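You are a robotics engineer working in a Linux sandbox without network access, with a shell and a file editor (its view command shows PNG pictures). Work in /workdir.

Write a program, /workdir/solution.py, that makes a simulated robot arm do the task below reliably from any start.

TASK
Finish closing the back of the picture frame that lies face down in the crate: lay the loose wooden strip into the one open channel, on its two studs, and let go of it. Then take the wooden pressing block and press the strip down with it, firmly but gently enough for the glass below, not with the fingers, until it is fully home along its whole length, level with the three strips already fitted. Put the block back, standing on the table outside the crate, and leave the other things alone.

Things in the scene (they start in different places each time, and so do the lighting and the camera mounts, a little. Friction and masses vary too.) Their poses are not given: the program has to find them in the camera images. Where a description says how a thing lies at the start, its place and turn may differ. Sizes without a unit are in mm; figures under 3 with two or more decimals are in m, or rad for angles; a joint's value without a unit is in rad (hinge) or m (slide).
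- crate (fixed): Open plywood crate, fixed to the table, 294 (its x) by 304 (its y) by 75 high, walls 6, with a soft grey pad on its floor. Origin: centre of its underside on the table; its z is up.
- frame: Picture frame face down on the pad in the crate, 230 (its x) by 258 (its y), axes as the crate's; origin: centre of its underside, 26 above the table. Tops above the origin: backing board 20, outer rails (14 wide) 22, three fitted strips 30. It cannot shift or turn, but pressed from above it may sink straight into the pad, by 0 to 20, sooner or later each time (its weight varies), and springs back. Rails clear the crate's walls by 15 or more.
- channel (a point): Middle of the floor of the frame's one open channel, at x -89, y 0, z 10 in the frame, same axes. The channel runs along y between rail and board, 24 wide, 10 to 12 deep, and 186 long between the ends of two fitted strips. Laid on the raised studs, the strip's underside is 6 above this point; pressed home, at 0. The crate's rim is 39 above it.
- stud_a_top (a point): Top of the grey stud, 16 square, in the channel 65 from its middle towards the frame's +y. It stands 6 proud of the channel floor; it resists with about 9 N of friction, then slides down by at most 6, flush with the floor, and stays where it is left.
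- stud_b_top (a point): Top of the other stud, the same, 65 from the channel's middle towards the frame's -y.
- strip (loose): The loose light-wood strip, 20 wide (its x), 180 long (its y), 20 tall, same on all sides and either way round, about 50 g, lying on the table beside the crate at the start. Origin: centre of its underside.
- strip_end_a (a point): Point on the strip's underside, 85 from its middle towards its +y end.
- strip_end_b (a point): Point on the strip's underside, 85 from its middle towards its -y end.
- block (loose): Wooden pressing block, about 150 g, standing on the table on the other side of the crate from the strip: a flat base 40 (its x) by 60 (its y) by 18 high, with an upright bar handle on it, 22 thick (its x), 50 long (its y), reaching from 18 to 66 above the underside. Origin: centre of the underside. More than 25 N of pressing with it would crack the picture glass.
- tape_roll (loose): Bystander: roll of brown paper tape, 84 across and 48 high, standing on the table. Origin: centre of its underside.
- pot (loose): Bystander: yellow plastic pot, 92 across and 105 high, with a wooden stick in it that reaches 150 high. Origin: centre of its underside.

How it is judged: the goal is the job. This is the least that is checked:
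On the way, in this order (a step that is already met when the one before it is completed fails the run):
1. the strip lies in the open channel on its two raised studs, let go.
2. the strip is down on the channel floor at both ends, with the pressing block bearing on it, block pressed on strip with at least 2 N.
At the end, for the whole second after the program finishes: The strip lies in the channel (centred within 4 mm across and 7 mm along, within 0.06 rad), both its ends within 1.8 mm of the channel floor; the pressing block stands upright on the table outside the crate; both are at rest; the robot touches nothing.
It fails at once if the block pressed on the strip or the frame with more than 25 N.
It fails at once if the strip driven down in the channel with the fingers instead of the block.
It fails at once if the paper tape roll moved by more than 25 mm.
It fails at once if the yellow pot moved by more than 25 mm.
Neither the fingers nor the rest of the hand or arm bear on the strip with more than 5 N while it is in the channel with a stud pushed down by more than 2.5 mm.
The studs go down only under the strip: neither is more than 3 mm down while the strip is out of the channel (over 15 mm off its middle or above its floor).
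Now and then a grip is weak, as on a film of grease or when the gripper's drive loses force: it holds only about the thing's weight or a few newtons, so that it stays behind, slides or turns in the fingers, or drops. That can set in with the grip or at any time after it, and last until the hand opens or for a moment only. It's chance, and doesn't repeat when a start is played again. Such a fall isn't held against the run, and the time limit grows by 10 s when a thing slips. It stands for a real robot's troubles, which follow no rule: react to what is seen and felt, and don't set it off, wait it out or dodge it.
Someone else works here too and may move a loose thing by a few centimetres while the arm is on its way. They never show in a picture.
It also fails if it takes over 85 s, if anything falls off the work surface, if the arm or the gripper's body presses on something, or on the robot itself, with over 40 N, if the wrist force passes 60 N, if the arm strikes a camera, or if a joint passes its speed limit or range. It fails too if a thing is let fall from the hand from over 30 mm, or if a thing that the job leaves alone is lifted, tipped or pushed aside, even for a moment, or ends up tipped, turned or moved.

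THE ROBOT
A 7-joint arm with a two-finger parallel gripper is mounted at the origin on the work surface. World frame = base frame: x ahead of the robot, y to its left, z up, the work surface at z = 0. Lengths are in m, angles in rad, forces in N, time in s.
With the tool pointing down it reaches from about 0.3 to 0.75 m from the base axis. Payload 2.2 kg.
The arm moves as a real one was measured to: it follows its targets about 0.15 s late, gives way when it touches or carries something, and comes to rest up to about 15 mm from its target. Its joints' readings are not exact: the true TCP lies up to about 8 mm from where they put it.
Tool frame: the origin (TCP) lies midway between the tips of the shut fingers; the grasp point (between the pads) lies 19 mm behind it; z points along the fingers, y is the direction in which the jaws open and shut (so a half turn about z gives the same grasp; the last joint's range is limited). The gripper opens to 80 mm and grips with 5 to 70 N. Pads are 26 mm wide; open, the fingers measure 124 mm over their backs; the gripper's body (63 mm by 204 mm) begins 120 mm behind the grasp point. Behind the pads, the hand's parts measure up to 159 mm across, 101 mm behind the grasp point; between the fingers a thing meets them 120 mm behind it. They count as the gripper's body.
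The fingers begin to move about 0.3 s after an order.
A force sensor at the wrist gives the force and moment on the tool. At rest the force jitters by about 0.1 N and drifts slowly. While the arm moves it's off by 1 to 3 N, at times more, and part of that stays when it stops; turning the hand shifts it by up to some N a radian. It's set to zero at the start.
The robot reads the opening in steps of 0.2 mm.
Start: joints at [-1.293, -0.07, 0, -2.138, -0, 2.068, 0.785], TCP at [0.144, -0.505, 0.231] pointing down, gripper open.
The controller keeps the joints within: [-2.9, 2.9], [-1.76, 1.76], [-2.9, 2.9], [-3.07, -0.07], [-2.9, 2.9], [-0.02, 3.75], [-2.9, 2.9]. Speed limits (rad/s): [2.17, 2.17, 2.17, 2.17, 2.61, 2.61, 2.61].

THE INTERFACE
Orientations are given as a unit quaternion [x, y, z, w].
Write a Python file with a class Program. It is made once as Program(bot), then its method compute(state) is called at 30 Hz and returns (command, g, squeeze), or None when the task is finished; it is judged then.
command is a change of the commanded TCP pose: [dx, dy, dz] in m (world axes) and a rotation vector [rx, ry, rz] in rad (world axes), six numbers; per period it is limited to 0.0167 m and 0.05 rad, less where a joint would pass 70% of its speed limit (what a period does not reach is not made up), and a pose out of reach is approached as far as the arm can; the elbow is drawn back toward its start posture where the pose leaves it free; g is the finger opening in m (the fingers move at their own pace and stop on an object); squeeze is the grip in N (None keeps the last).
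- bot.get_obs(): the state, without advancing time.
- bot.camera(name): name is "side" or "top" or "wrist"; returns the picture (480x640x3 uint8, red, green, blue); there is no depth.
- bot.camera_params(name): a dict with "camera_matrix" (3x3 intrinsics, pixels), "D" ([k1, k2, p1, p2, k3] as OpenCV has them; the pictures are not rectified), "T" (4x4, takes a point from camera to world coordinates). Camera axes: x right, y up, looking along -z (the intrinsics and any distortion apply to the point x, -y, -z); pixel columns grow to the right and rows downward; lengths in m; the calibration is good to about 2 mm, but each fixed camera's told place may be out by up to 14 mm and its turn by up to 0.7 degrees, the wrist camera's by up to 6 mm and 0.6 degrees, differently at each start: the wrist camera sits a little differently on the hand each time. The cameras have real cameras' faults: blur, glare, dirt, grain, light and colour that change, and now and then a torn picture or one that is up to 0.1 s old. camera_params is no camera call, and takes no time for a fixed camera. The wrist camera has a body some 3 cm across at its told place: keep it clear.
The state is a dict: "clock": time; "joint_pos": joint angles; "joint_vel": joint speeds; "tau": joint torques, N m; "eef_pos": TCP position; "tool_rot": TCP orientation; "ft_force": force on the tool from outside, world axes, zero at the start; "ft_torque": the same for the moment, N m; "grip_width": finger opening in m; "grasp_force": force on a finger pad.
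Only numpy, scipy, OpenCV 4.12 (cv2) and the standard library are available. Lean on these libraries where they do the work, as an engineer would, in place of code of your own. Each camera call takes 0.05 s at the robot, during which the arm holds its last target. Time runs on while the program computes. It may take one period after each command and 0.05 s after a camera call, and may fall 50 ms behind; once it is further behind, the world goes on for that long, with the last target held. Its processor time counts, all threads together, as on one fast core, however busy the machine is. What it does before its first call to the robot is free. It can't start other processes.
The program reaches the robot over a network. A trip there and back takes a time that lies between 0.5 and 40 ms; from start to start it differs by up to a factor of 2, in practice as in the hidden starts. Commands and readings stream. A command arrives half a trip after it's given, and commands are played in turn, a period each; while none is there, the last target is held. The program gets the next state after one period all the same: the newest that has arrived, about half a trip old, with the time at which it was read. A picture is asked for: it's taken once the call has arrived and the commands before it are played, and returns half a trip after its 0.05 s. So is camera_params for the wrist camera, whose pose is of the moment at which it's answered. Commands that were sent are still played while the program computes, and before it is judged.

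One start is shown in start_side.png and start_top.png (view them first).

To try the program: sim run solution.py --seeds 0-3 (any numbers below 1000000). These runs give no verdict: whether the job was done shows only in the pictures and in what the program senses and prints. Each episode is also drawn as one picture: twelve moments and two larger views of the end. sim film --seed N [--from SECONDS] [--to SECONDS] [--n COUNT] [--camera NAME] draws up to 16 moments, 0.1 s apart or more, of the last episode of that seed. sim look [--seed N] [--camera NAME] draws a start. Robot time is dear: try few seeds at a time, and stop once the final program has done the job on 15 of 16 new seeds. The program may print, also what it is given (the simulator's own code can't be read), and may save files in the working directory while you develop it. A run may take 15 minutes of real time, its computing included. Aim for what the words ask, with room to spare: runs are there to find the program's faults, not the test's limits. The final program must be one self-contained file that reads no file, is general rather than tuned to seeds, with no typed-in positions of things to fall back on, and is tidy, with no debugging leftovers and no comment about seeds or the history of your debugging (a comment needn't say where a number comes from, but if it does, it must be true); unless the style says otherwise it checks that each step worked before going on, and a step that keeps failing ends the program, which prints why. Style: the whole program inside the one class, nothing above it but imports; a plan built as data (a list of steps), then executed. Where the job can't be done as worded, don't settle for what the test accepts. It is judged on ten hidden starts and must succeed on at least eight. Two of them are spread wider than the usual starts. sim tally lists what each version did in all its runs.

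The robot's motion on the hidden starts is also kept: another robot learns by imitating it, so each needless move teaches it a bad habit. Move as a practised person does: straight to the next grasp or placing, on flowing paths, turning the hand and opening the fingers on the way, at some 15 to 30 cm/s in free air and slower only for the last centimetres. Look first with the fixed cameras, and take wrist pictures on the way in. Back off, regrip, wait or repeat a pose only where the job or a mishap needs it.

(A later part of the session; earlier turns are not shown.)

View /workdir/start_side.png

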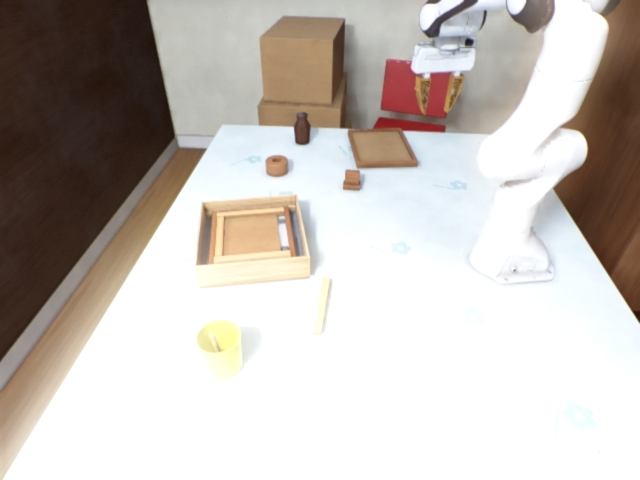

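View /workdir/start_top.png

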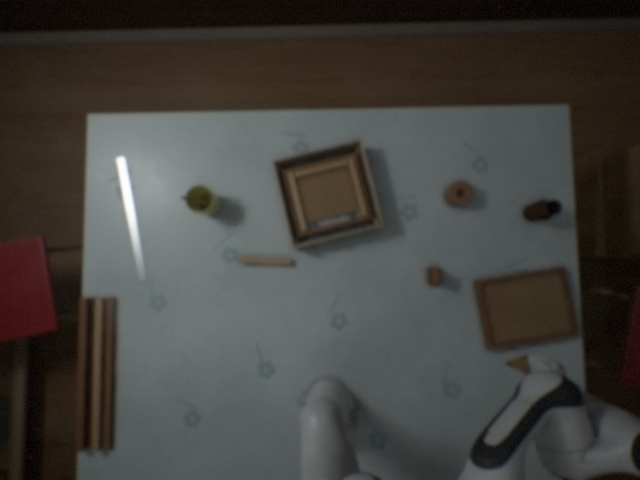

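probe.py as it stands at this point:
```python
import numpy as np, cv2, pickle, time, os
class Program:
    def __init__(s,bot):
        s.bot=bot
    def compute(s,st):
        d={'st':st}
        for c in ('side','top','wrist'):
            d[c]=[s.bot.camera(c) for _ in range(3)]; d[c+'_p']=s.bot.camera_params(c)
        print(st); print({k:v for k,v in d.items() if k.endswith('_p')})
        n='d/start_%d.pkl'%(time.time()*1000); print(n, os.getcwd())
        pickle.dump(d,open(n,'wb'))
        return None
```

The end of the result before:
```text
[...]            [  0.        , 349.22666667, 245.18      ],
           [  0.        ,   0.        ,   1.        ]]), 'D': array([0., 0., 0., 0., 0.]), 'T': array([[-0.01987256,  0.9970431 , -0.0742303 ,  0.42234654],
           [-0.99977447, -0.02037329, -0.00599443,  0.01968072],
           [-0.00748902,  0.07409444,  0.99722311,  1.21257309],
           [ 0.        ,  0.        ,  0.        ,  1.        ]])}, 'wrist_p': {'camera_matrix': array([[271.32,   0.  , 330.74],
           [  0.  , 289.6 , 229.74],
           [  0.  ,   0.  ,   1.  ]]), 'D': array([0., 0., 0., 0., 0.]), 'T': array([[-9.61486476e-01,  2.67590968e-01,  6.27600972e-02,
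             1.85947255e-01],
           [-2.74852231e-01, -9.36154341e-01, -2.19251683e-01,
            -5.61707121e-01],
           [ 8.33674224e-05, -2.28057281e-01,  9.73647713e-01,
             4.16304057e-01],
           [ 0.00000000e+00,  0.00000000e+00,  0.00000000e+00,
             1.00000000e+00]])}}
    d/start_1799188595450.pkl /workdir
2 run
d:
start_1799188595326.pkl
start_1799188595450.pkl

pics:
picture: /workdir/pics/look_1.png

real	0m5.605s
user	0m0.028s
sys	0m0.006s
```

```bash
cd /workdir; sed -i '/print(st)/d' probe.py; mv d/start_1799188595326.pkl d/s0.pkl;  mv d/start_1799188595450.pkl d/s1.pkl; sim run probe.py --seeds 2-23 > o.txt; python3 - <<'E'
import re,os
t=open('o.txt').read()
for s,f in re.findall(r'seed (\d+):.*?(d/start_\d+.pkl)',t,re.S): os.rename(f,f'd/s{s}.pkl')
import pickle,cv2,numpy as np
D=[pickle.load(open(f'd/s{i}.pkl','rb')) for i in range(24)]
for c in ('top','side'):
  for k in range(2):
    im=[d[c][0] for d in D[12*k:12*k+12]]
    cv2.imwrite(f'pics/{c}{k}.png',np.vstack([np.hstack(im[i:i+3]) for i in range(0,12,3)])[...,::-1])
cv2.imwrite('pics/w.png',np.hstack([d['wrist'][0] for d in D[:3]])[...,::-1])
E
ls d; sim tally
```

View /workdir/pics/top0.png

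View /workdir/pics/side0.png

View /workdir/pics/w.png

```text
s0.pkl
s1.pkl
s10.pkl
s11.pkl
s12.pkl
s13.pkl
s14.pkl
s15.pkl
s16.pkl
s17.pkl
s18.pkl
s19.pkl
s2.pkl
s20.pkl
s21.pkl
s22.pkl
s23.pkl
s3.pkl
s4.pkl
s5.pkl
s6.pkl
s7.pkl
s8.pkl
s9.pkl
version 1, probe.py: 2 runs, on seeds 0-1; peak wrist force 0 N, highest fall 0 mm, largest shift of a thing to be left alone 0 mm
version 2, probe.py: 22 runs, on seeds 2-23; peak wrist force 0 N, highest fall 0 mm, largest shift of a thing to be left alone 0 mm
The program as it stands hasn't run.
```

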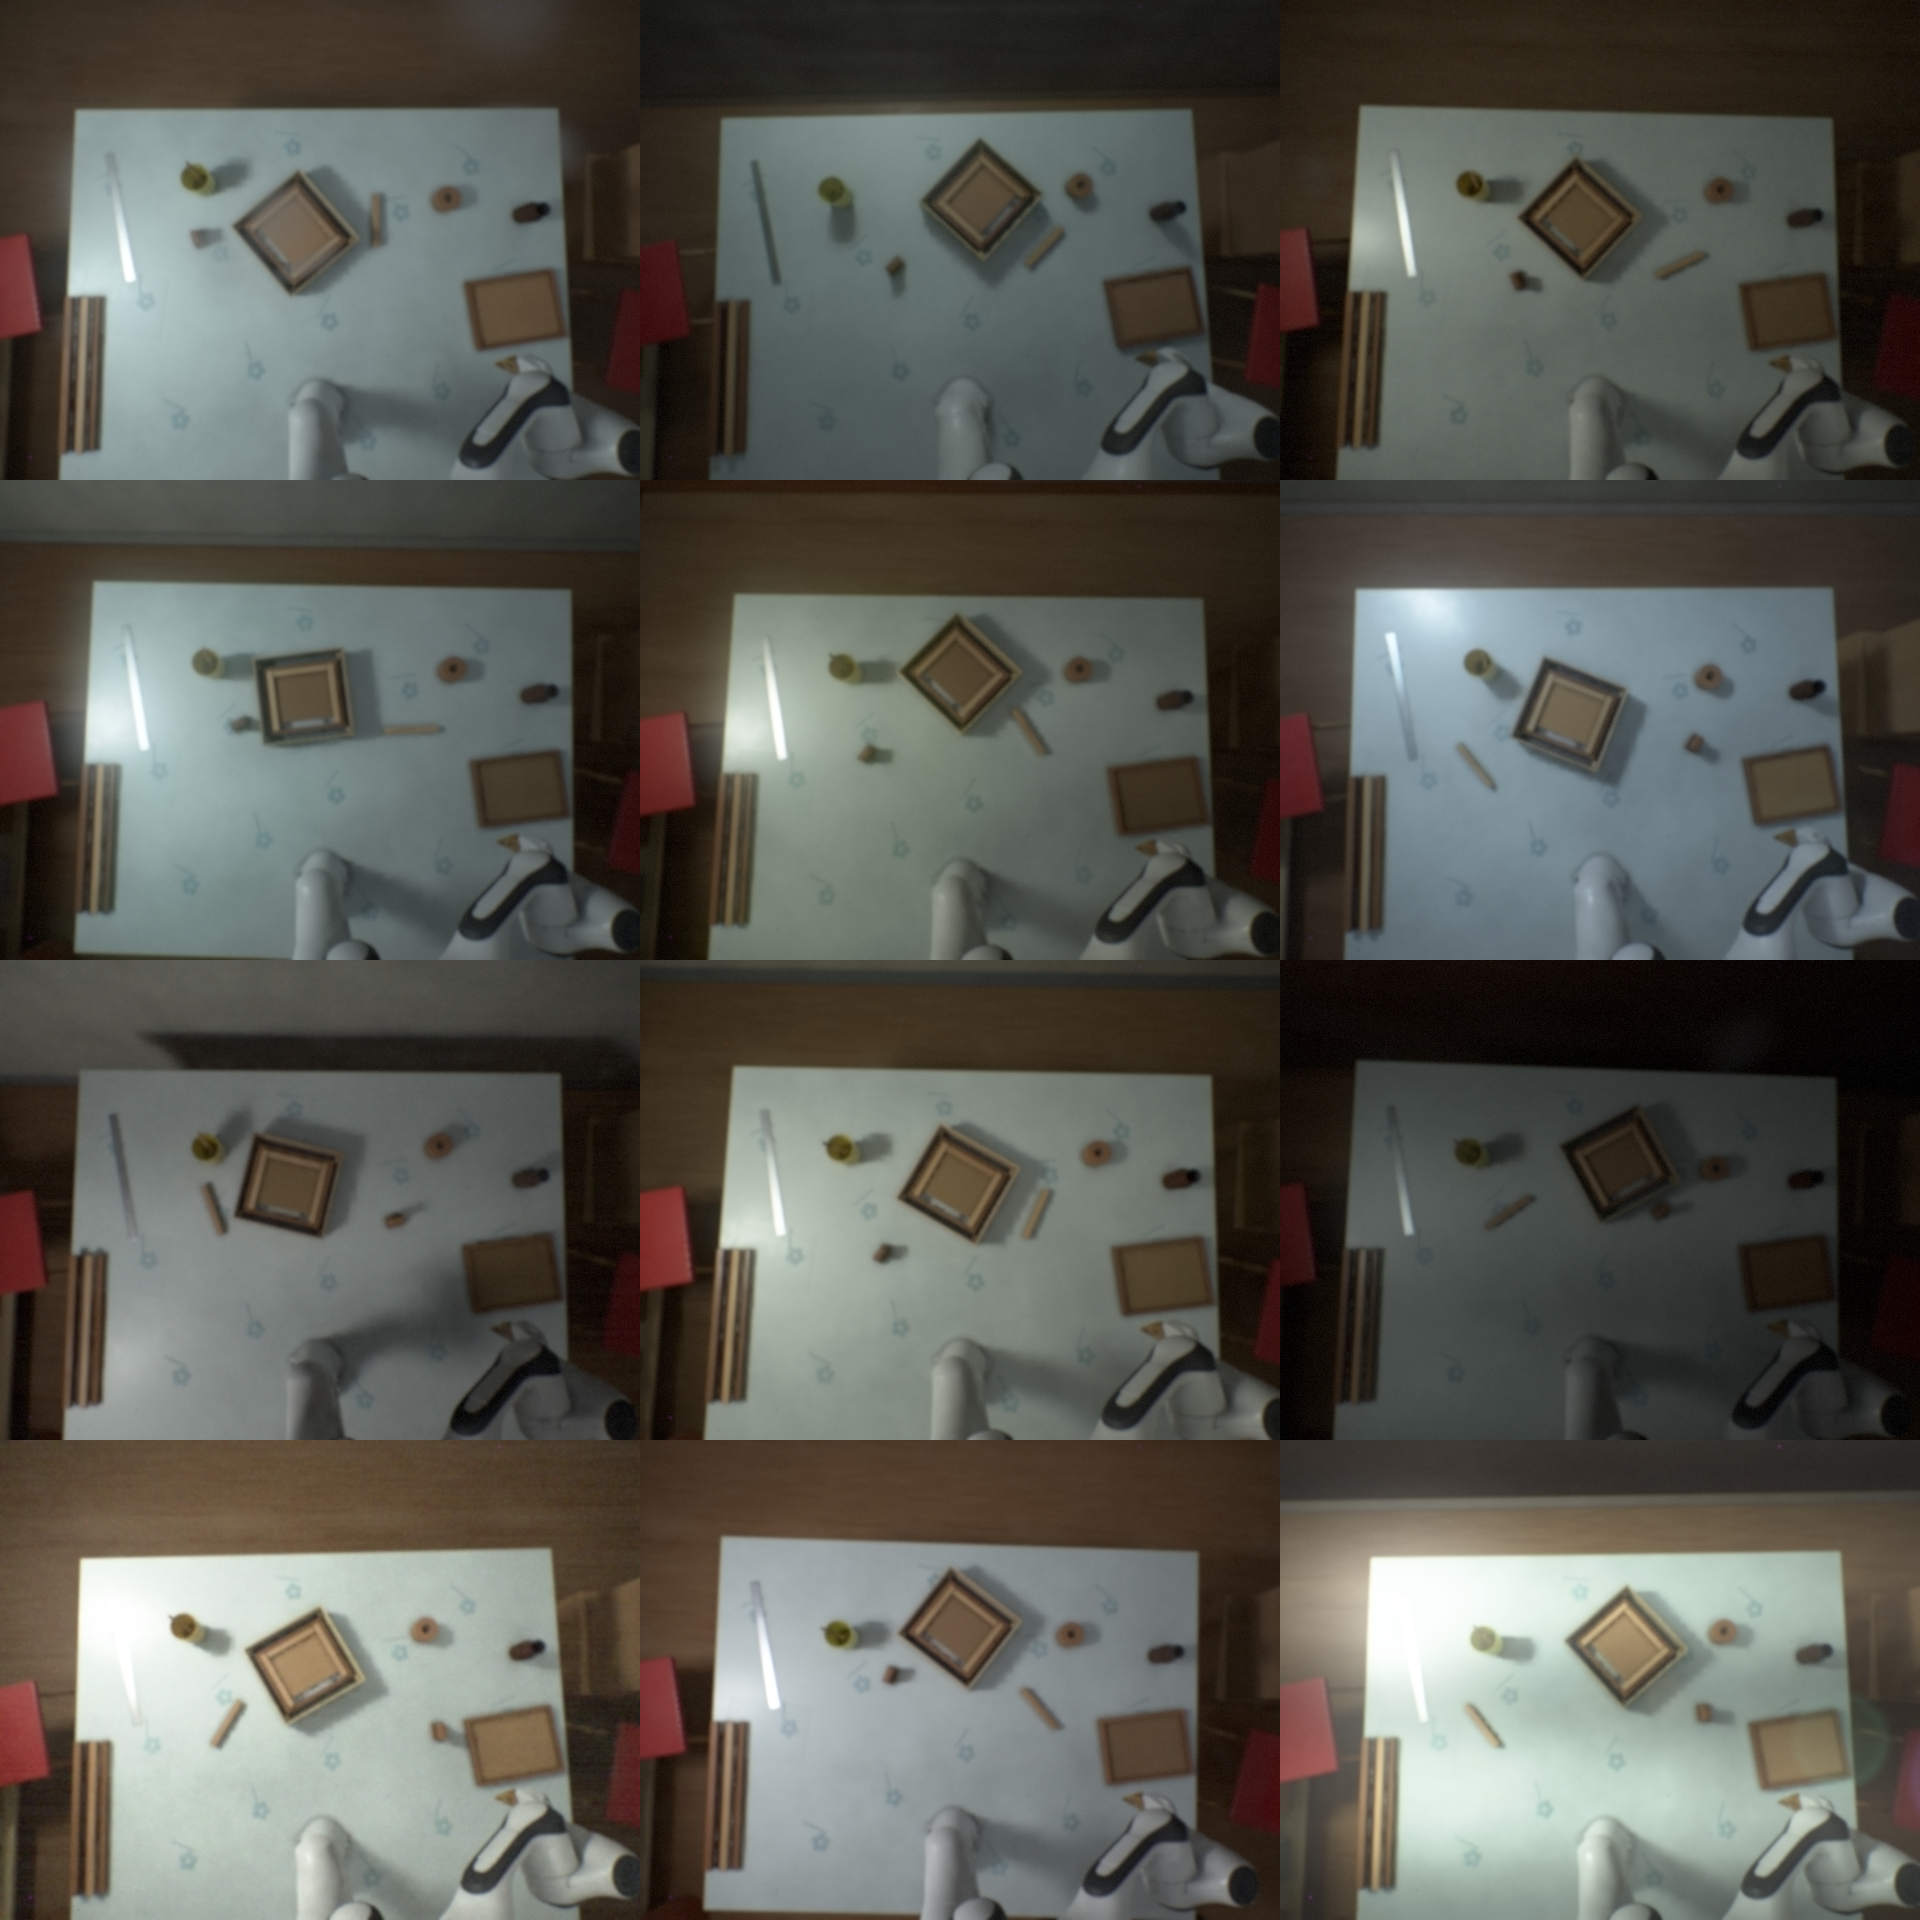

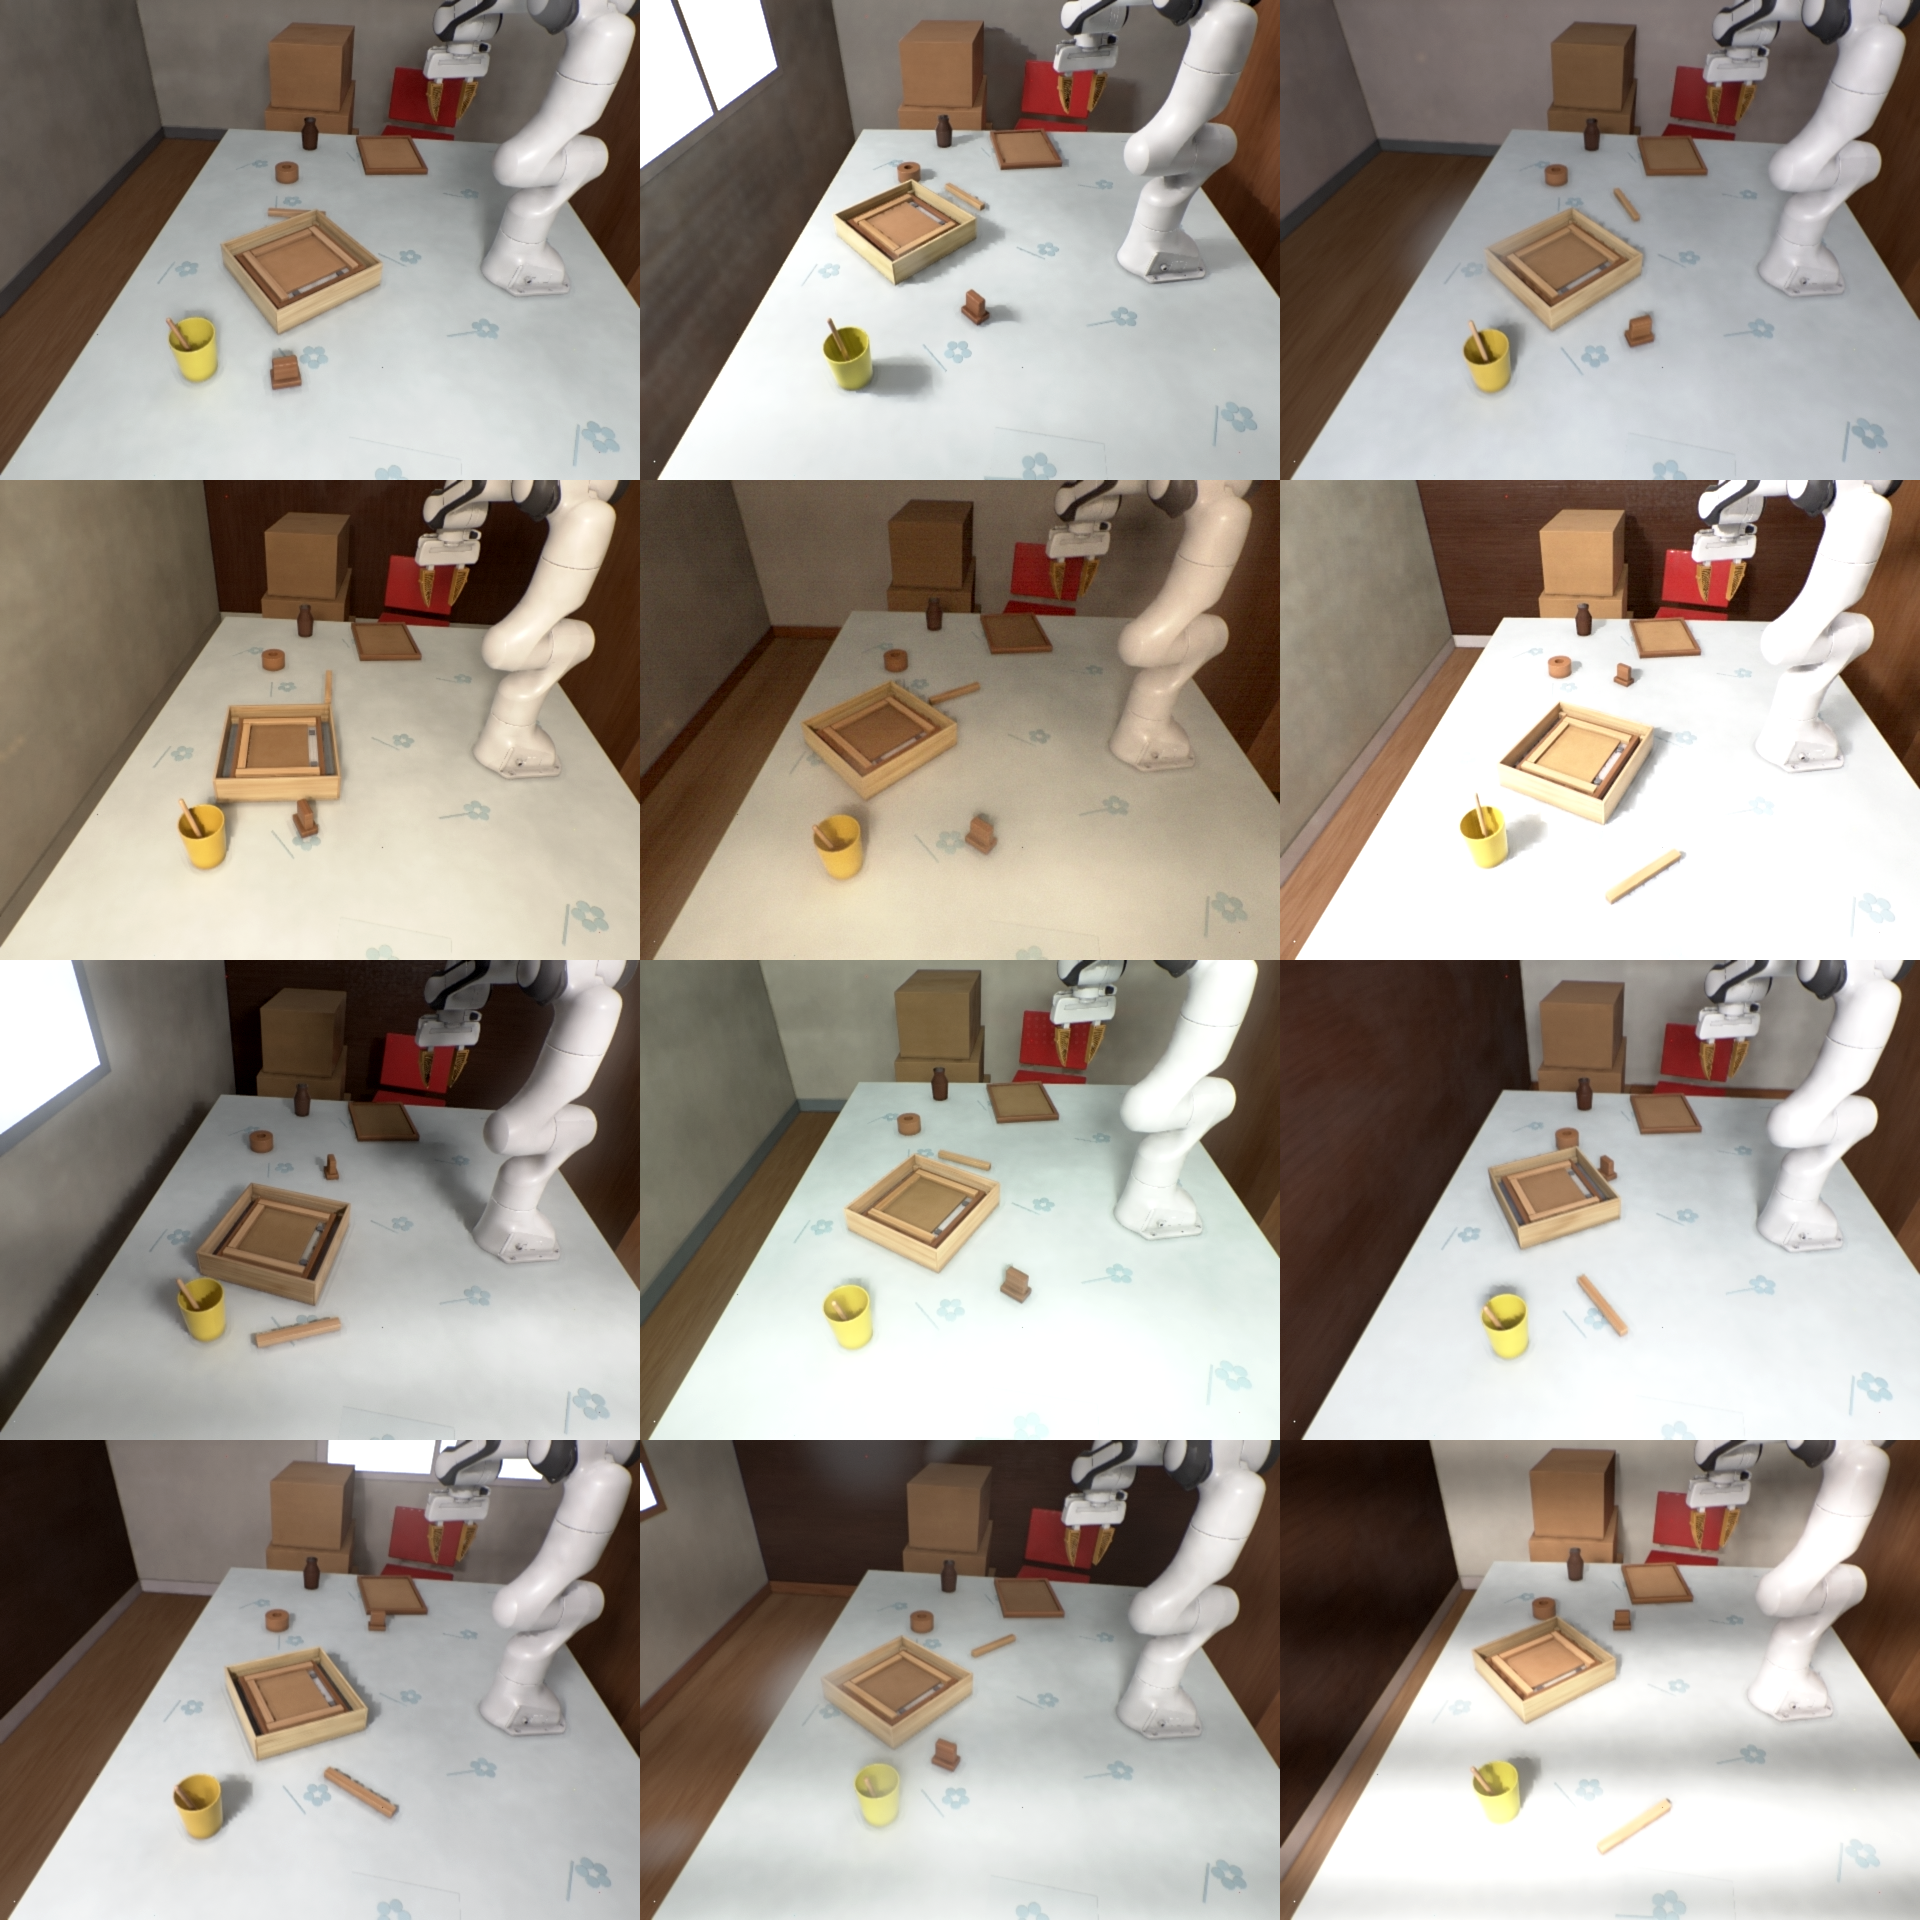

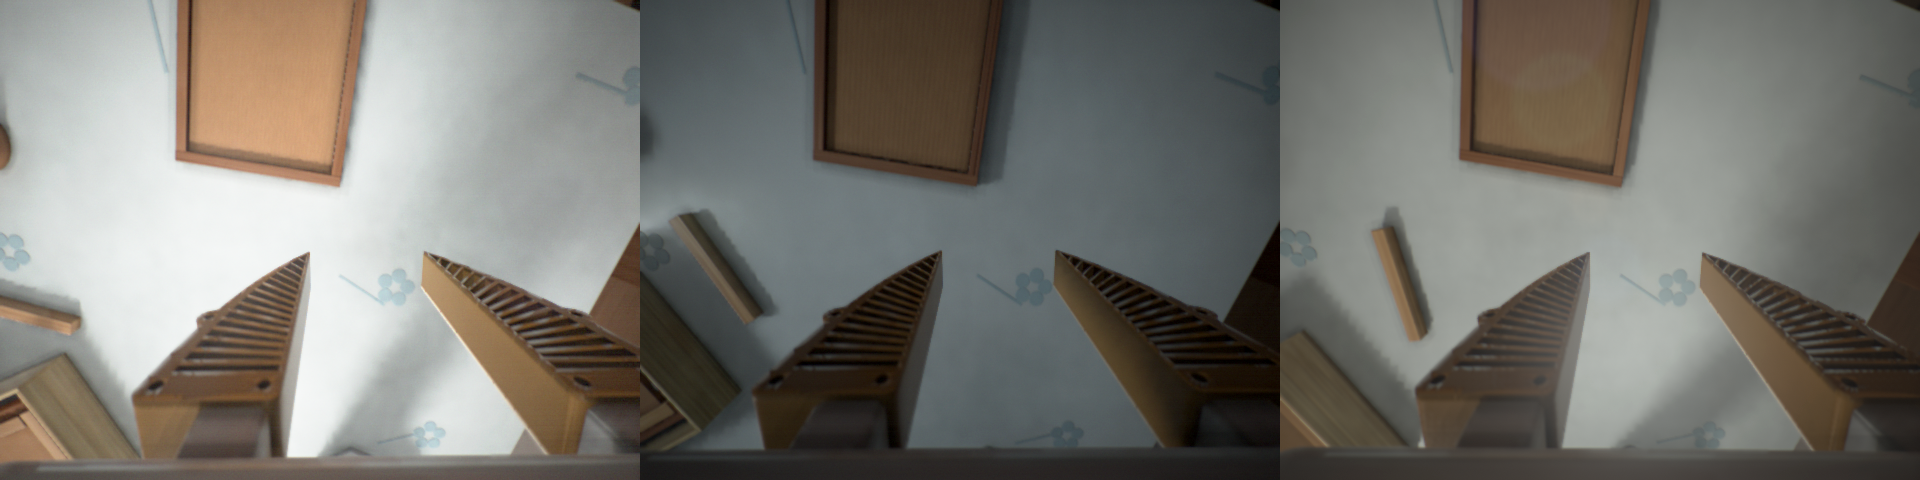

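```bash
cd /workdir; cat > v1.py <<'E'
import pickle,cv2,numpy as np
D=[pickle.load(open(f'd/s{i}.pkl','rb')) for i in range(24)]
def ortho(im,p,c,z,n,res):
    T=p['T']@np.diag([1,-1,-1,1]); W=np.linalg.inv(T)
    A=np.array([[0,-res,c[0]+res*n[1]/2],[-res,0,c[1]+res*n[0]/2],[0,0,z],[0,0,1]])
    return cv2.warpPerspective(im,p['camera_matrix']@W[:3]@A,n,flags=cv2.INTER_LINEAR|cv2.WARP_INVERSE_MAP)
o=[];q=[]
for d in D:
    im=ortho(d['top'][0].astype(np.float32),d['top_p'],(0.5,0),0.03,(480,240),.003)
    im=im/np.median(im.reshape(-1,3),0)
    b=cv2.GaussianBlur(im,(0,0),1)
    w=(b[...,0]-b[...,2])/(b[...,0]+b[...,2]+.1)
    o.append(np.clip(w*600,0,255)); q.append(np.clip(im*170,0,255))
cv2.imwrite('pics/a.png',np.vstack([np.hstack(o[i:i+4]) for i in range(0,24,4)]))
cv2.imwrite('pics/b.png',np.vstack([np.hstack(q[i:i+4]) for i in range(0,24,4)])[...,::-1])
from scipy.spatial.transform import Rotation as R
d=D[0];H=np.eye(4);H[:3,:3]=R.from_quat(d['st']['tool_rot']).as_matrix();H[:3,3]=d['st']['eef_pos']
print(H.round(3));print((np.linalg.inv(H)@d['wrist_p']['T']).round(5))
E
python3 v1.py
```

View /workdir/pics/a.png

View /workdir/pics/b.png

```text
[[ 0.274 -0.962 -0.001  0.144]
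 [-0.962 -0.274  0.002 -0.504]
 [-0.002  0.    -1.     0.23 ]
 [ 0.     0.     0.     1.   ]]
[[ 6.4000e-04  9.7419e-01  2.2572e-01  6.6950e-02]
 [ 1.0000e+00 -6.1000e-04 -2.3000e-04 -2.4780e-02]
 [-8.0000e-05  2.2572e-01 -9.7419e-01 -1.8641e-01]
 [ 0.0000e+00  0.0000e+00  0.0000e+00  1.0000e+00]]
[ WARN:0@0.173] global loadsave.cpp:1063 imwrite_ Unsupported depth image for selected encoder is fallbacked to CV_8U.
```

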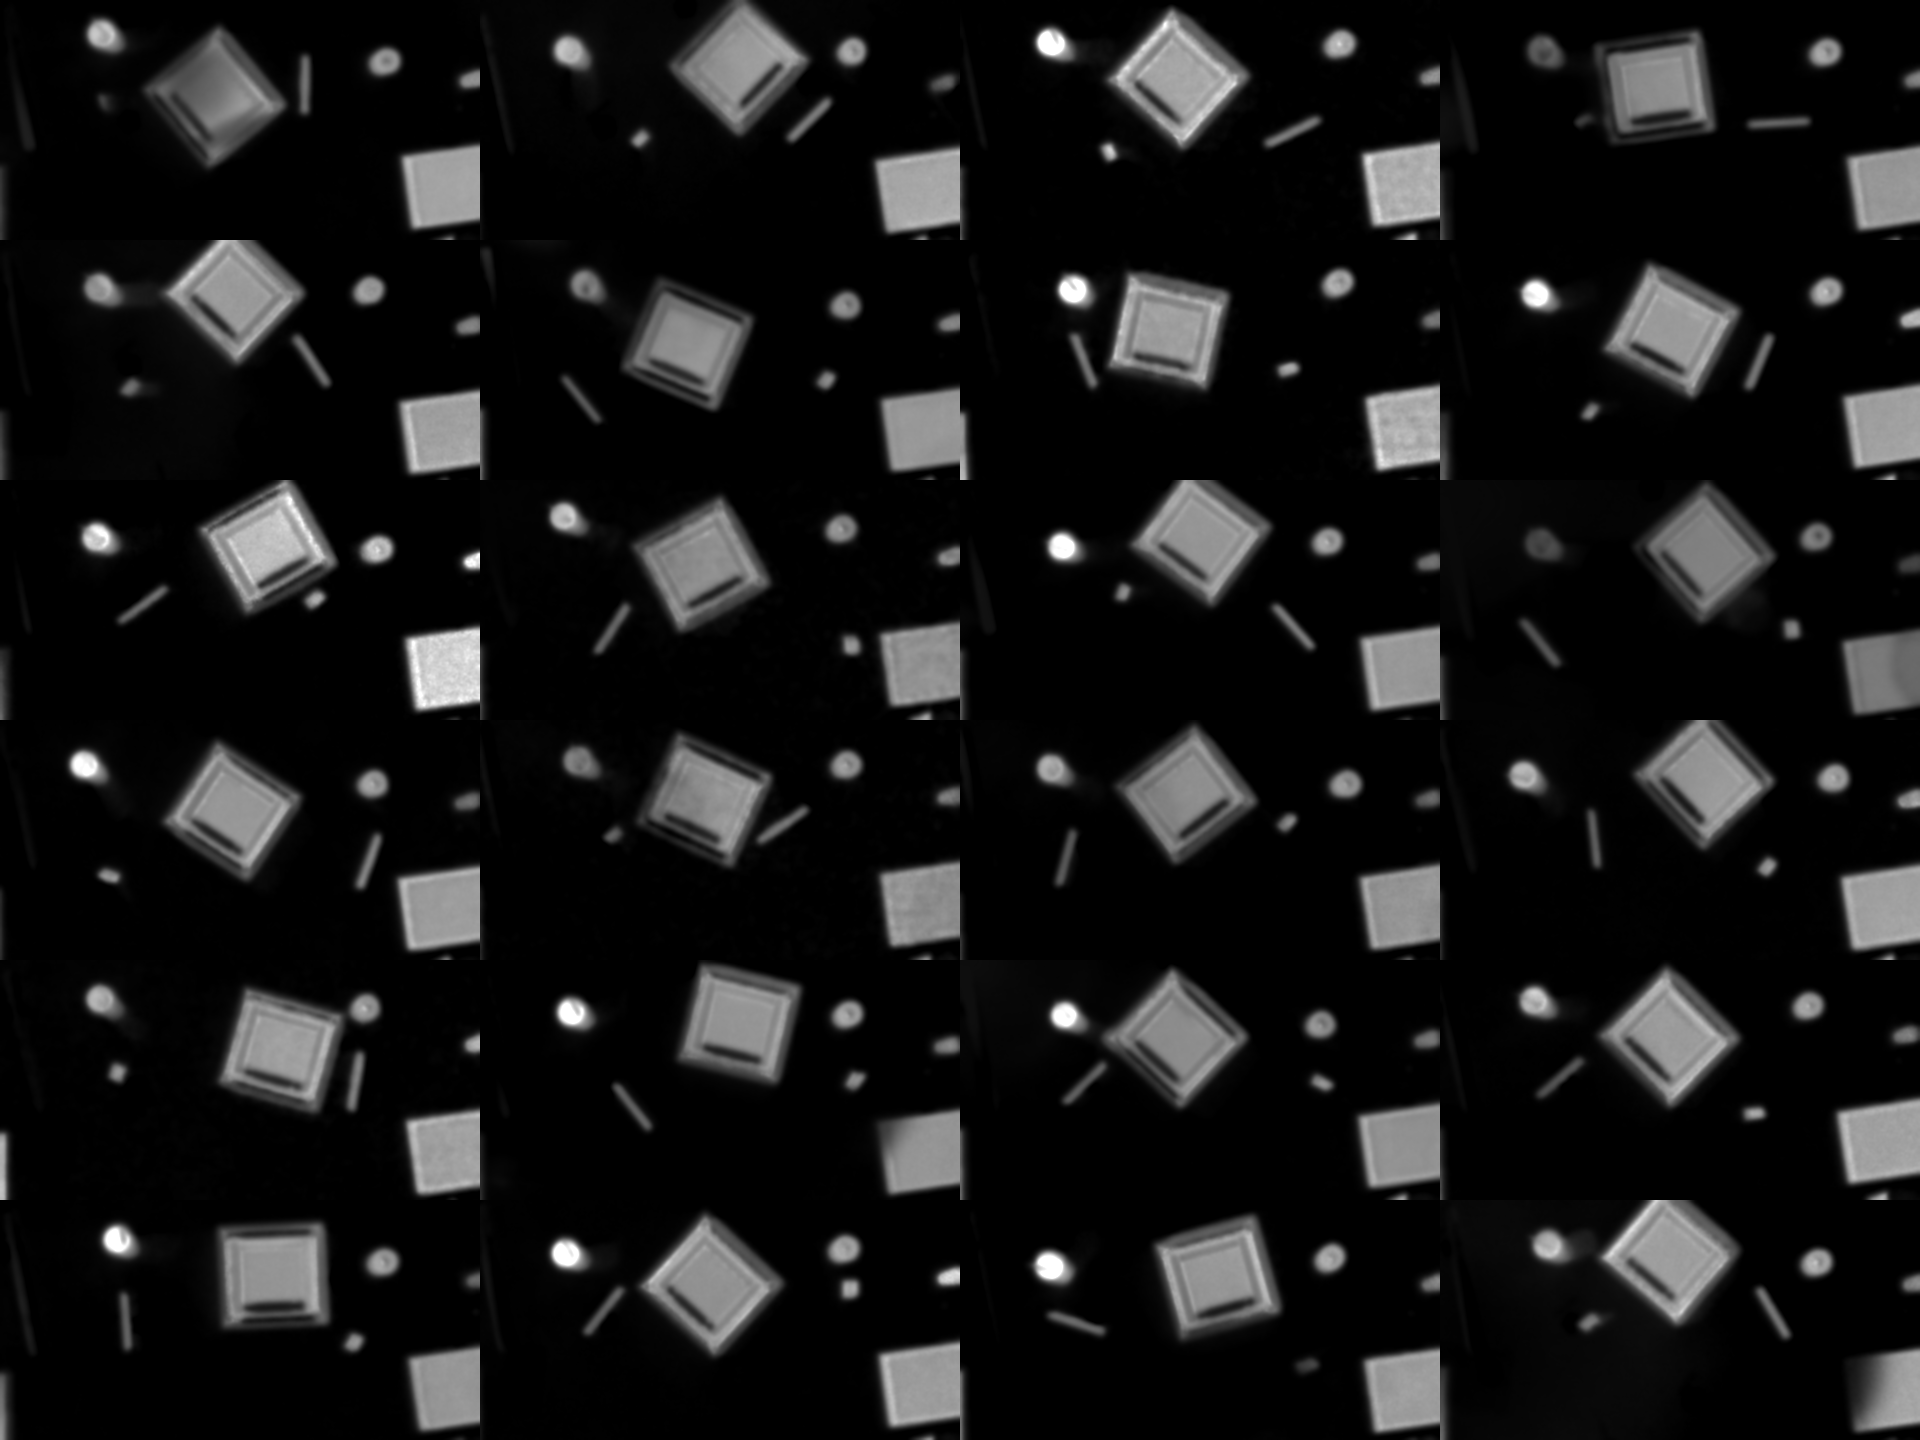

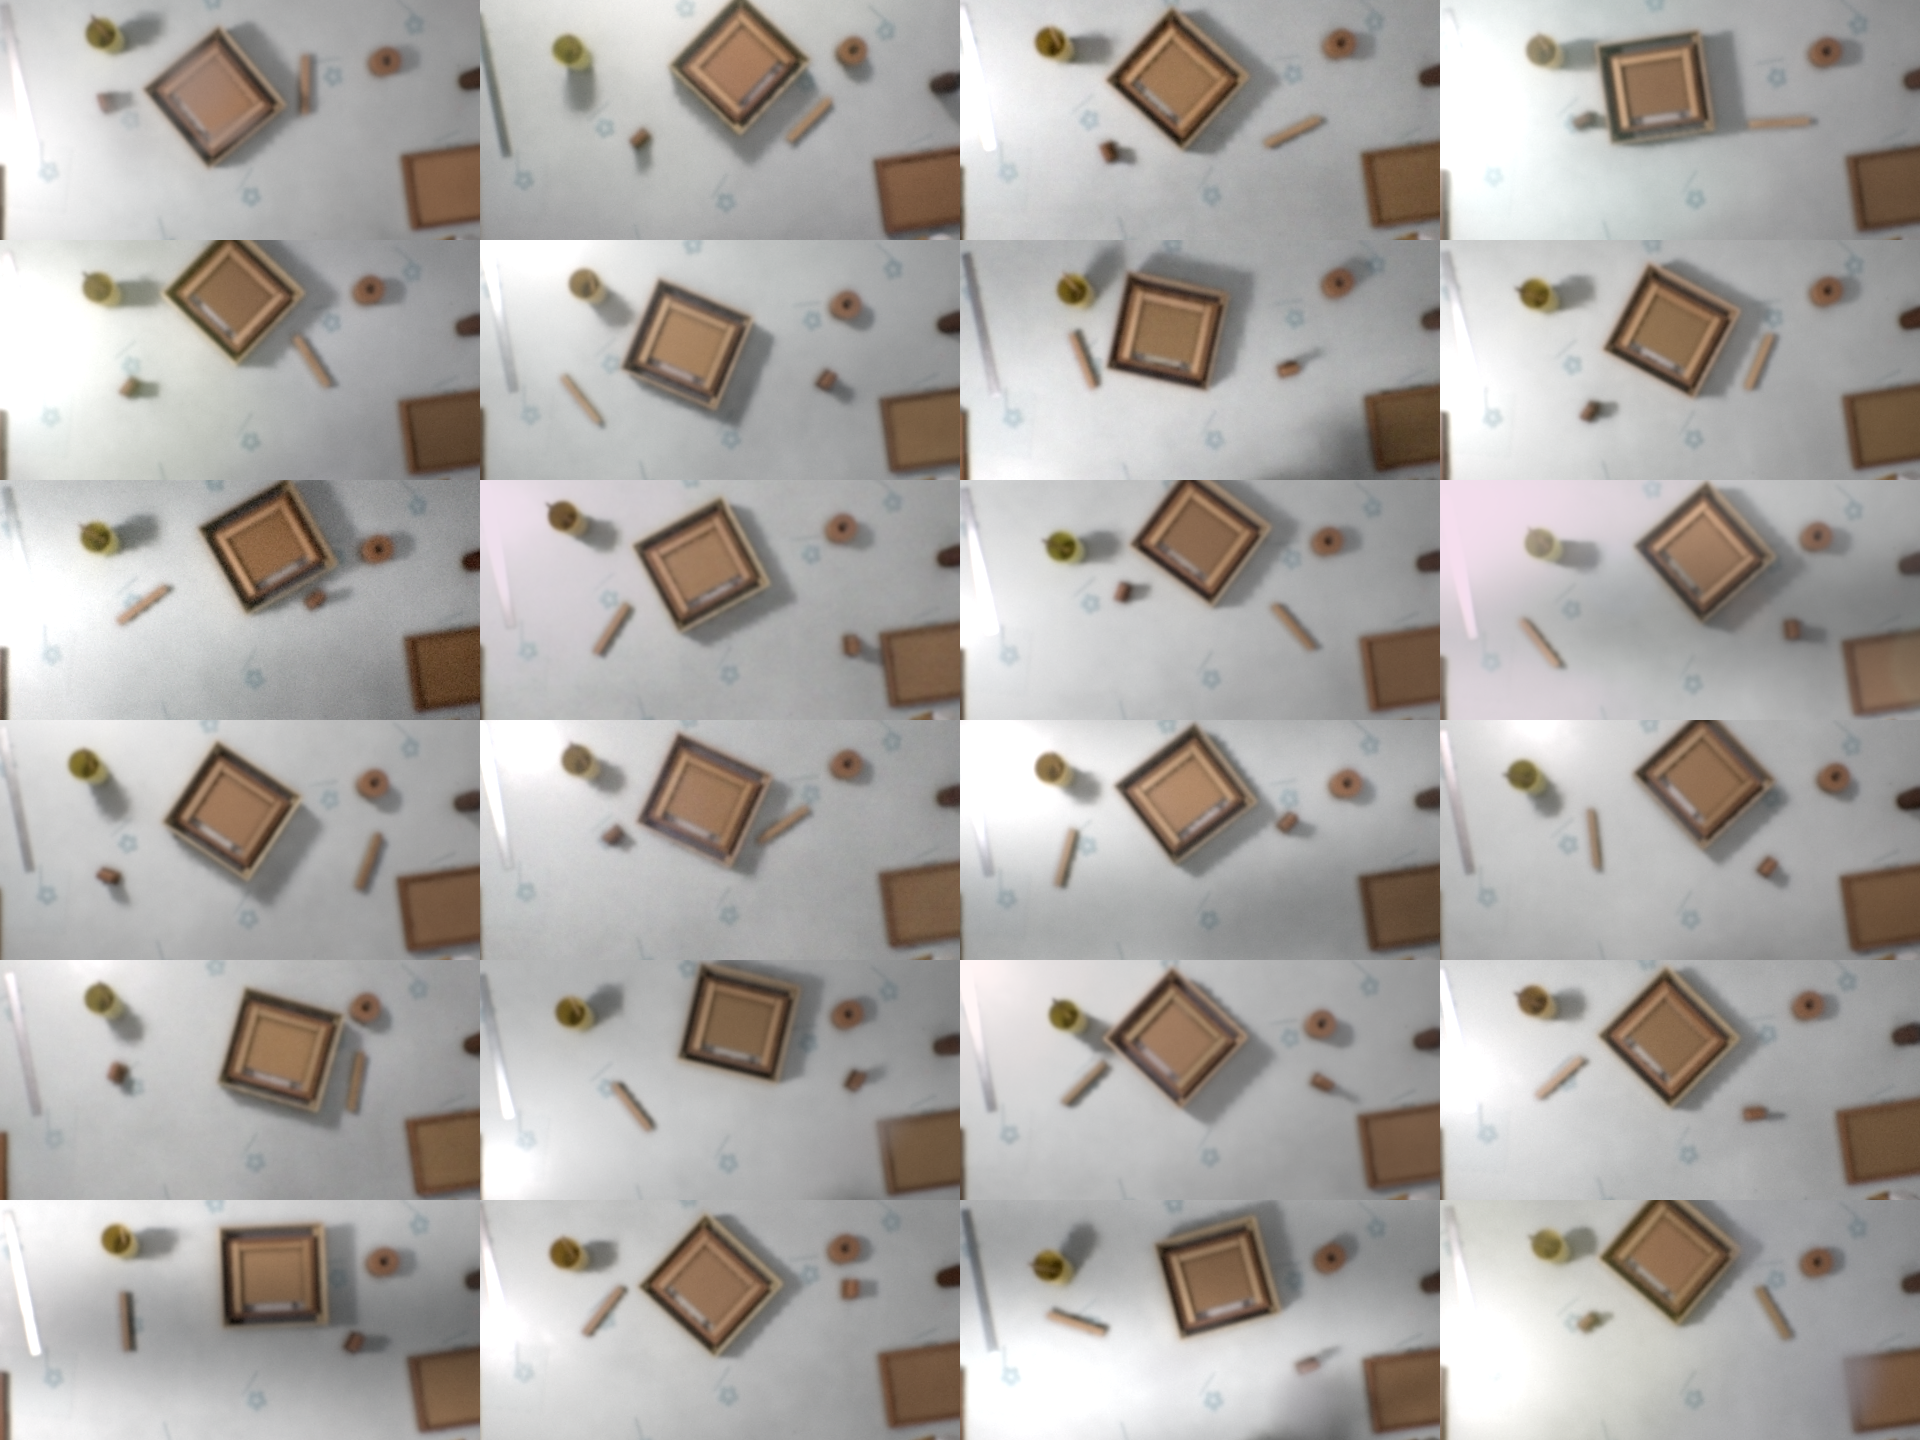

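```bash
cd /workdir; cat > vis.py <<'E'
import itertools
from types import SimpleNamespace
import cv2
import numpy as np
from scipy.spatial.transform import Rotation

class V:
    STRIP = np.array([[[-10, -90, 0], [10, 90, 20]]]) / 1000
    BLOCK = np.array([[[-20, -30, 0], [20, 30, 18]], [[-11, -25, 18], [11, 25, 66]]]) / 1000
    CRATE = np.array([[[-147, -152, 0], [147, 152, 75]]]) / 1000
    SLOT = np.array([[[-12, -93, 5], [12, 93, 5]]]) / 1000
    @staticmethod
    def pose(xyz, yaw=0.0):
        T = np.eye(4); T[:3,:3]=Rotation.from_euler('z',yaw).as_matrix(); T[:3,3]=xyz
        return T
    @staticmethod
    def yaw(T): return np.arctan2(T[1,0],T[0,0])
    @staticmethod
    def apply(T,p): return np.asarray(p)@T[:3,:3].T+T[:3,3]
    @staticmethod
    def corners(box): return np.array(list(itertools.product(*box.T)))
    def make_view(s,im,p):
        K=p['camera_matrix']
        if np.any(p['D']): im=cv2.undistort(im,K,p['D'])
        v=SimpleNamespace(K=K,T=p['T']@np.diag([1.,-1,-1,1]),rgb=cv2.GaussianBlur(im.astype(np.float32),(0,0),0.8))
        g=np.mgrid[.2:.8:.03,-.5:.5:.03,0:1].reshape(3,-1).T
        uv=s.project(v,g).astype(int); uv=uv[(uv>=0).all(1)&(uv<(640,480)).all(1)]
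        v.rgb/=np.median(v.rgb[uv[:,1],uv[:,0]],0)
        r,_,b=cv2.split(v.rgb)
        v.wood=np.clip((r-b)/(r+b+.1),0,.2)
        return v
    def project(s,v,p):
        q=((p-v.T[:3,3])@v.T[:3,:3])@v.K.T
        return q[...,:2]/q[...,2:]
    def scores(s,v,shape,centre,reach,yaws,res,rim):
        z=centre[2]+shape[...,2].max()/2
        eye=v.T[:3,3]
        half=int((np.linalg.norm(shape[...,:2],axis=-1).max()+rim+.6*np.ptp(shape[...,2]))/res)
        n=int(reach/res)+half
        A=np.array([[res,0,centre[0]-n*res],[0,res,centre[1]-n*res],[0,0,z],[0,0,1]])
        im=cv2.warpPerspective(v.wood,v.K@np.linalg.inv(v.T)[:3]@A,(2*n+1,)*2,flags=cv2.INTER_LINEAR|cv2.WARP_INVERSE_MAP)
        out=[]
        k=cv2.getStructuringElement(cv2.MORPH_ELLIPSE,(2*int(rim/res)+1,)*2)
        for yaw in yaws:
            t=np.zeros((2*half+1,)*2,np.uint8)
            for box in shape:
                p=s.apply(s.pose(centre,yaw),s.corners(box))
                p=eye+(p-eye)*((z-eye[2])/(p[:,2:]-eye[2]))
                cv2.fillConvexPoly(t,cv2.convexHull((((p-centre)[:,:2]/res+half)*16).astype(np.int32)),1,shift=4)
            m=cv2.dilate(t,k).astype(np.float32); t=cv2.GaussianBlur(t.astype(np.float32),(0,0),.8)
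            t=(t-t.sum()/m.sum())*m; t/=np.linalg.norm(t)
            c=lambda a,b:cv2.matchTemplate(a,b,cv2.TM_CCORR)
            var=c(im*im,m)-c(im,m)**2/m.sum()
            out.append(c(im,t)/np.sqrt(var+m.sum()*.015**2))
        return np.array(out)
E
cat > v2.py <<'E'
from vis import *
import pickle,time
s=V();o=[]
cv2.setNumThreads(1)
for i in range(24):
    d=pickle.load(open(f'd/s{i}.pkl','rb'));t0=time.time()
    top=s.make_view(d['top'][0],d['top_p']);side=s.make_view(d['side'][0],d['side_p'])
    def best(S,c,res,yaws):
        k,j,i=np.unravel_index(S.argmax(),S.shape);n=S.shape[1]//2
        return s.pose((c[0]+(i-n)*res,c[1]+(j-n)*res,c[2]),yaws[k]),S.max()
    c=np.array([.5,0,0]);yaws=np.radians(np.arange(0,90,5))
    crate,a=best(s.scores(top,s.CRATE,c,.35,yaws,.01,.04),c,.01,yaws)
    c=crate[:3,3]+(0,0,.036);yaws=s.yaw(crate)+np.radians([a+b for a in(0,90) for b in(-4,-2,0,2,4)])
    S=-s.scores(top,s.SLOT,c,.11,yaws,.004,.013); n=S.shape[1]//2; Y,X=np.mgrid[-n:n+1,-n:n+1]*.004; S[:,np.hypot(X,Y)>.108]=0
    ch,b=best(S,c,.004,yaws)
    c=np.array([.5,0,0]);res=.006;r=[]
    for sh,yaws in((s.STRIP,np.radians(np.arange(0,180,10))),(s.BLOCK,np.radians([0,45,90,135]))):
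        S=s.scores(top,sh,c,.55,yaws,res,.025);n=S.shape[1]//2; Y,X=np.mgrid[-n:n+1,-n:n+1]*res;P=np.dstack([X,Y,0*X])+c
        L=s.apply(np.linalg.inv(crate),P);R=np.linalg.norm(P,axis=2)
        S[:,(abs(L).max(2)<.16)|(R<.25)|(R>.8)|(P[...,0]<.1)]=0
        if r: L=s.apply(np.linalg.inv(r[0][0]),P);S[:,(abs(L[...,0])<.03)&(abs(L[...,1])<.11)]=0
        T,e=best(S,c,res,yaws);S[:,np.linalg.norm(P-T[:3,3],axis=2)<.1]=0
        r.append((T,e,S.max()))
    c=r[1][0][:3,3];yaws=np.radians(np.arange(0,180,10))
    A=s.scores(top,s.BLOCK,c,.02,yaws,.002,.015).max((1,2));B=s.scores(side,s.BLOCK,c,.05,yaws,.002,.015).max((1,2))
    print(i,'%.2f %.2f'%(a,b),ch[:2,3].round(3),np.degrees(s.yaw(ch)).round(),[(T[:2,3].round(3).tolist(),int(np.degrees(s.yaw(T))),'%.2f %.2f'%(e,f)) for T,e,f in r],A.argmax(),B.argmax(),'%.2f %.2f t %.2f'%(A.max(),B.max(),time.time()-t0))
E
python3 v2.py
```

```text
0 0.85 0.77 [0.508 0.144] 130.0 [([0.608, -0.198], 89, '0.93 0.48'), ([0.554, 0.402], 135, '0.76 0.66')] 11 11 0.69 0.93 t 0.15
1 0.89 0.85 [ 0.604 -0.12 ] 47.0 [([0.5, -0.27], 50, '0.87 0.48'), ([0.446, 0.24], 45, '0.92 0.68')] 5 4 0.86 0.92 t 0.14
2 0.93 0.82 [0.554 0.13 ] 137.0 [([0.464, -0.276], 29, '0.90 0.48'), ([0.404, 0.27], 135, '0.91 0.50')] 12 11 0.89 0.92 t 0.14
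3 0.80 0.77 [0.508 0.058] 8.0 [([0.494, -0.3], 0, '0.92 0.47'), ([0.5, 0.288], 0, '0.69 0.56')] 3 2 0.69 0.78 t 0.14
4 0.92 0.85 [0.626 0.08 ] 137.0 [([0.5, -0.216], 119, '0.91 0.49'), ([0.416, 0.33], 45, '0.89 0.67')] 5 4 0.82 0.84 t 0.14
5 0.83 0.78 [0.466 0.132] 157.0 [([0.386, 0.426], 130, '0.92 0.48'), ([0.44, -0.318], 45, '0.92 0.77')] 6 4 0.84 0.90 t 0.14
6 0.90 0.82 [0.498 0.12 ] 168.0 [([0.5, 0.354], 109, '0.93 0.48'), ([0.476, -0.264], 0, '0.92 0.54')] 1 1 0.90 0.93 t 0.13
7 0.90 0.87 [0.506 0.07 ] 152.0 [([0.5, -0.24], 70, '0.91 0.49'), ([0.35, 0.27], 45, '0.88 0.55')] 5 7 0.83 0.82 t 0.14
8 0.91 0.79 [ 0.584 -0.132] 28.0 [([0.488, 0.3], 40, '0.90 0.49'), ([0.5, -0.222], 45, '0.92 0.62')] 4 2 0.90 0.72 t 0.13
9 0.90 0.88 [0.524 0.016] 28.0 [([0.416, 0.33], 59, '0.91 0.48'), ([0.368, -0.39], 135, '0.91 0.72')] 9 9 0.88 0.63 t 0.13
10 0.92 0.86 [0.614 0.052] 143.0 [([0.422, -0.282], 130, '0.94 0.48'), ([0.524, 0.228], 45, '0.88 0.70')] 6 7 0.84 0.87 t 0.14
11 0.84 0.79 [ 0.58  -0.002] 130.0 [([0.368, 0.426], 130, '0.91 0.49'), ([0.416, -0.336], 89, '0.89 0.73')] 10 9 0.87 0.91 t 0.13
12 0.89 0.85 [0.512 0.074] 147.0 [([0.434, -0.39], 70, '0.93 0.48'), ([0.398, 0.39], 0, '0.89 0.72')] 16 17 0.86 0.93 t 0.13
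13 0.81 0.73 [0.54 0.09] 155.0 [([0.548, -0.192], 29, '0.89 0.48'), ([0.518, 0.318], 45, '0.86 0.59')] 4 4 0.81 0.89 t 0.13
14 0.87 0.88 [ 0.564 -0.012] 37.0 [([0.452, 0.408], 80, '0.85 0.48'), ([0.554, -0.258], 45, '0.91 0.70')] 4 4 0.85 0.91 t 0.14
15 0.87 0.85 [ 0.62  -0.002] 133.0 [([0.506, 0.264], 100, '0.89 0.48'), ([0.422, -0.258], 45, '0.93 0.53')] 6 5 0.88 0.91 t 0.13
16 0.89 0.85 [ 0.502 -0.096] 165.0 [([0.494, -0.348], 80, '0.91 0.48'), ([0.524, 0.366], 45, '0.91 0.67')] 7 7 0.86 0.92 t 0.13
17 0.90 0.86 [ 0.578 -0.032] 167.0 [([0.422, 0.27], 130, '0.92 0.45'), ([0.5, -0.402], 45, '0.93 0.69')] 6 4 0.85 0.91 t 0.14
18 0.88 0.79 [0.554 0.126] 137.0 [([0.494, 0.348], 40, '0.86 0.48'), ([0.494, -0.36], 135, '0.90 0.74')] 15 16 0.87 0.88 t 0.13
19 0.92 0.87 [0.562 0.098] 137.0 [([0.506, 0.372], 40, '0.90 0.49'), ([0.404, -0.222], 0, '0.93 0.61')] 1 0 0.90 0.93 t 0.13
20 0.86 0.78 [ 0.538 -0.1  ] 3.0 [([0.5, 0.348], 89, '0.89 0.48'), ([0.434, -0.342], 45, '0.93 0.67')] 7 4 0.86 0.88 t 0.13
21 0.93 0.88 [0.534 0.09 ] 137.0 [([0.53, 0.354], 50, '0.94 0.49'), ([0.596, -0.39], 45, '0.90 0.65')] 9 10 0.90 0.89 t 0.13
22 0.91 0.86 [ 0.534 -0.078] 15.0 [([0.494, 0.378], 160, '0.93 0.48'), ([0.368, -0.318], 0, '0.83 0.67')] 2 1 0.82 0.89 t 0.13
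23 0.92 0.84 [0.622 0.09 ] 140.0 [([0.524, -0.282], 119, '0.95 0.49'), ([0.494, 0.27], 45, '0.91 0.67')] 4 3 0.86 0.87 t 0.13
```

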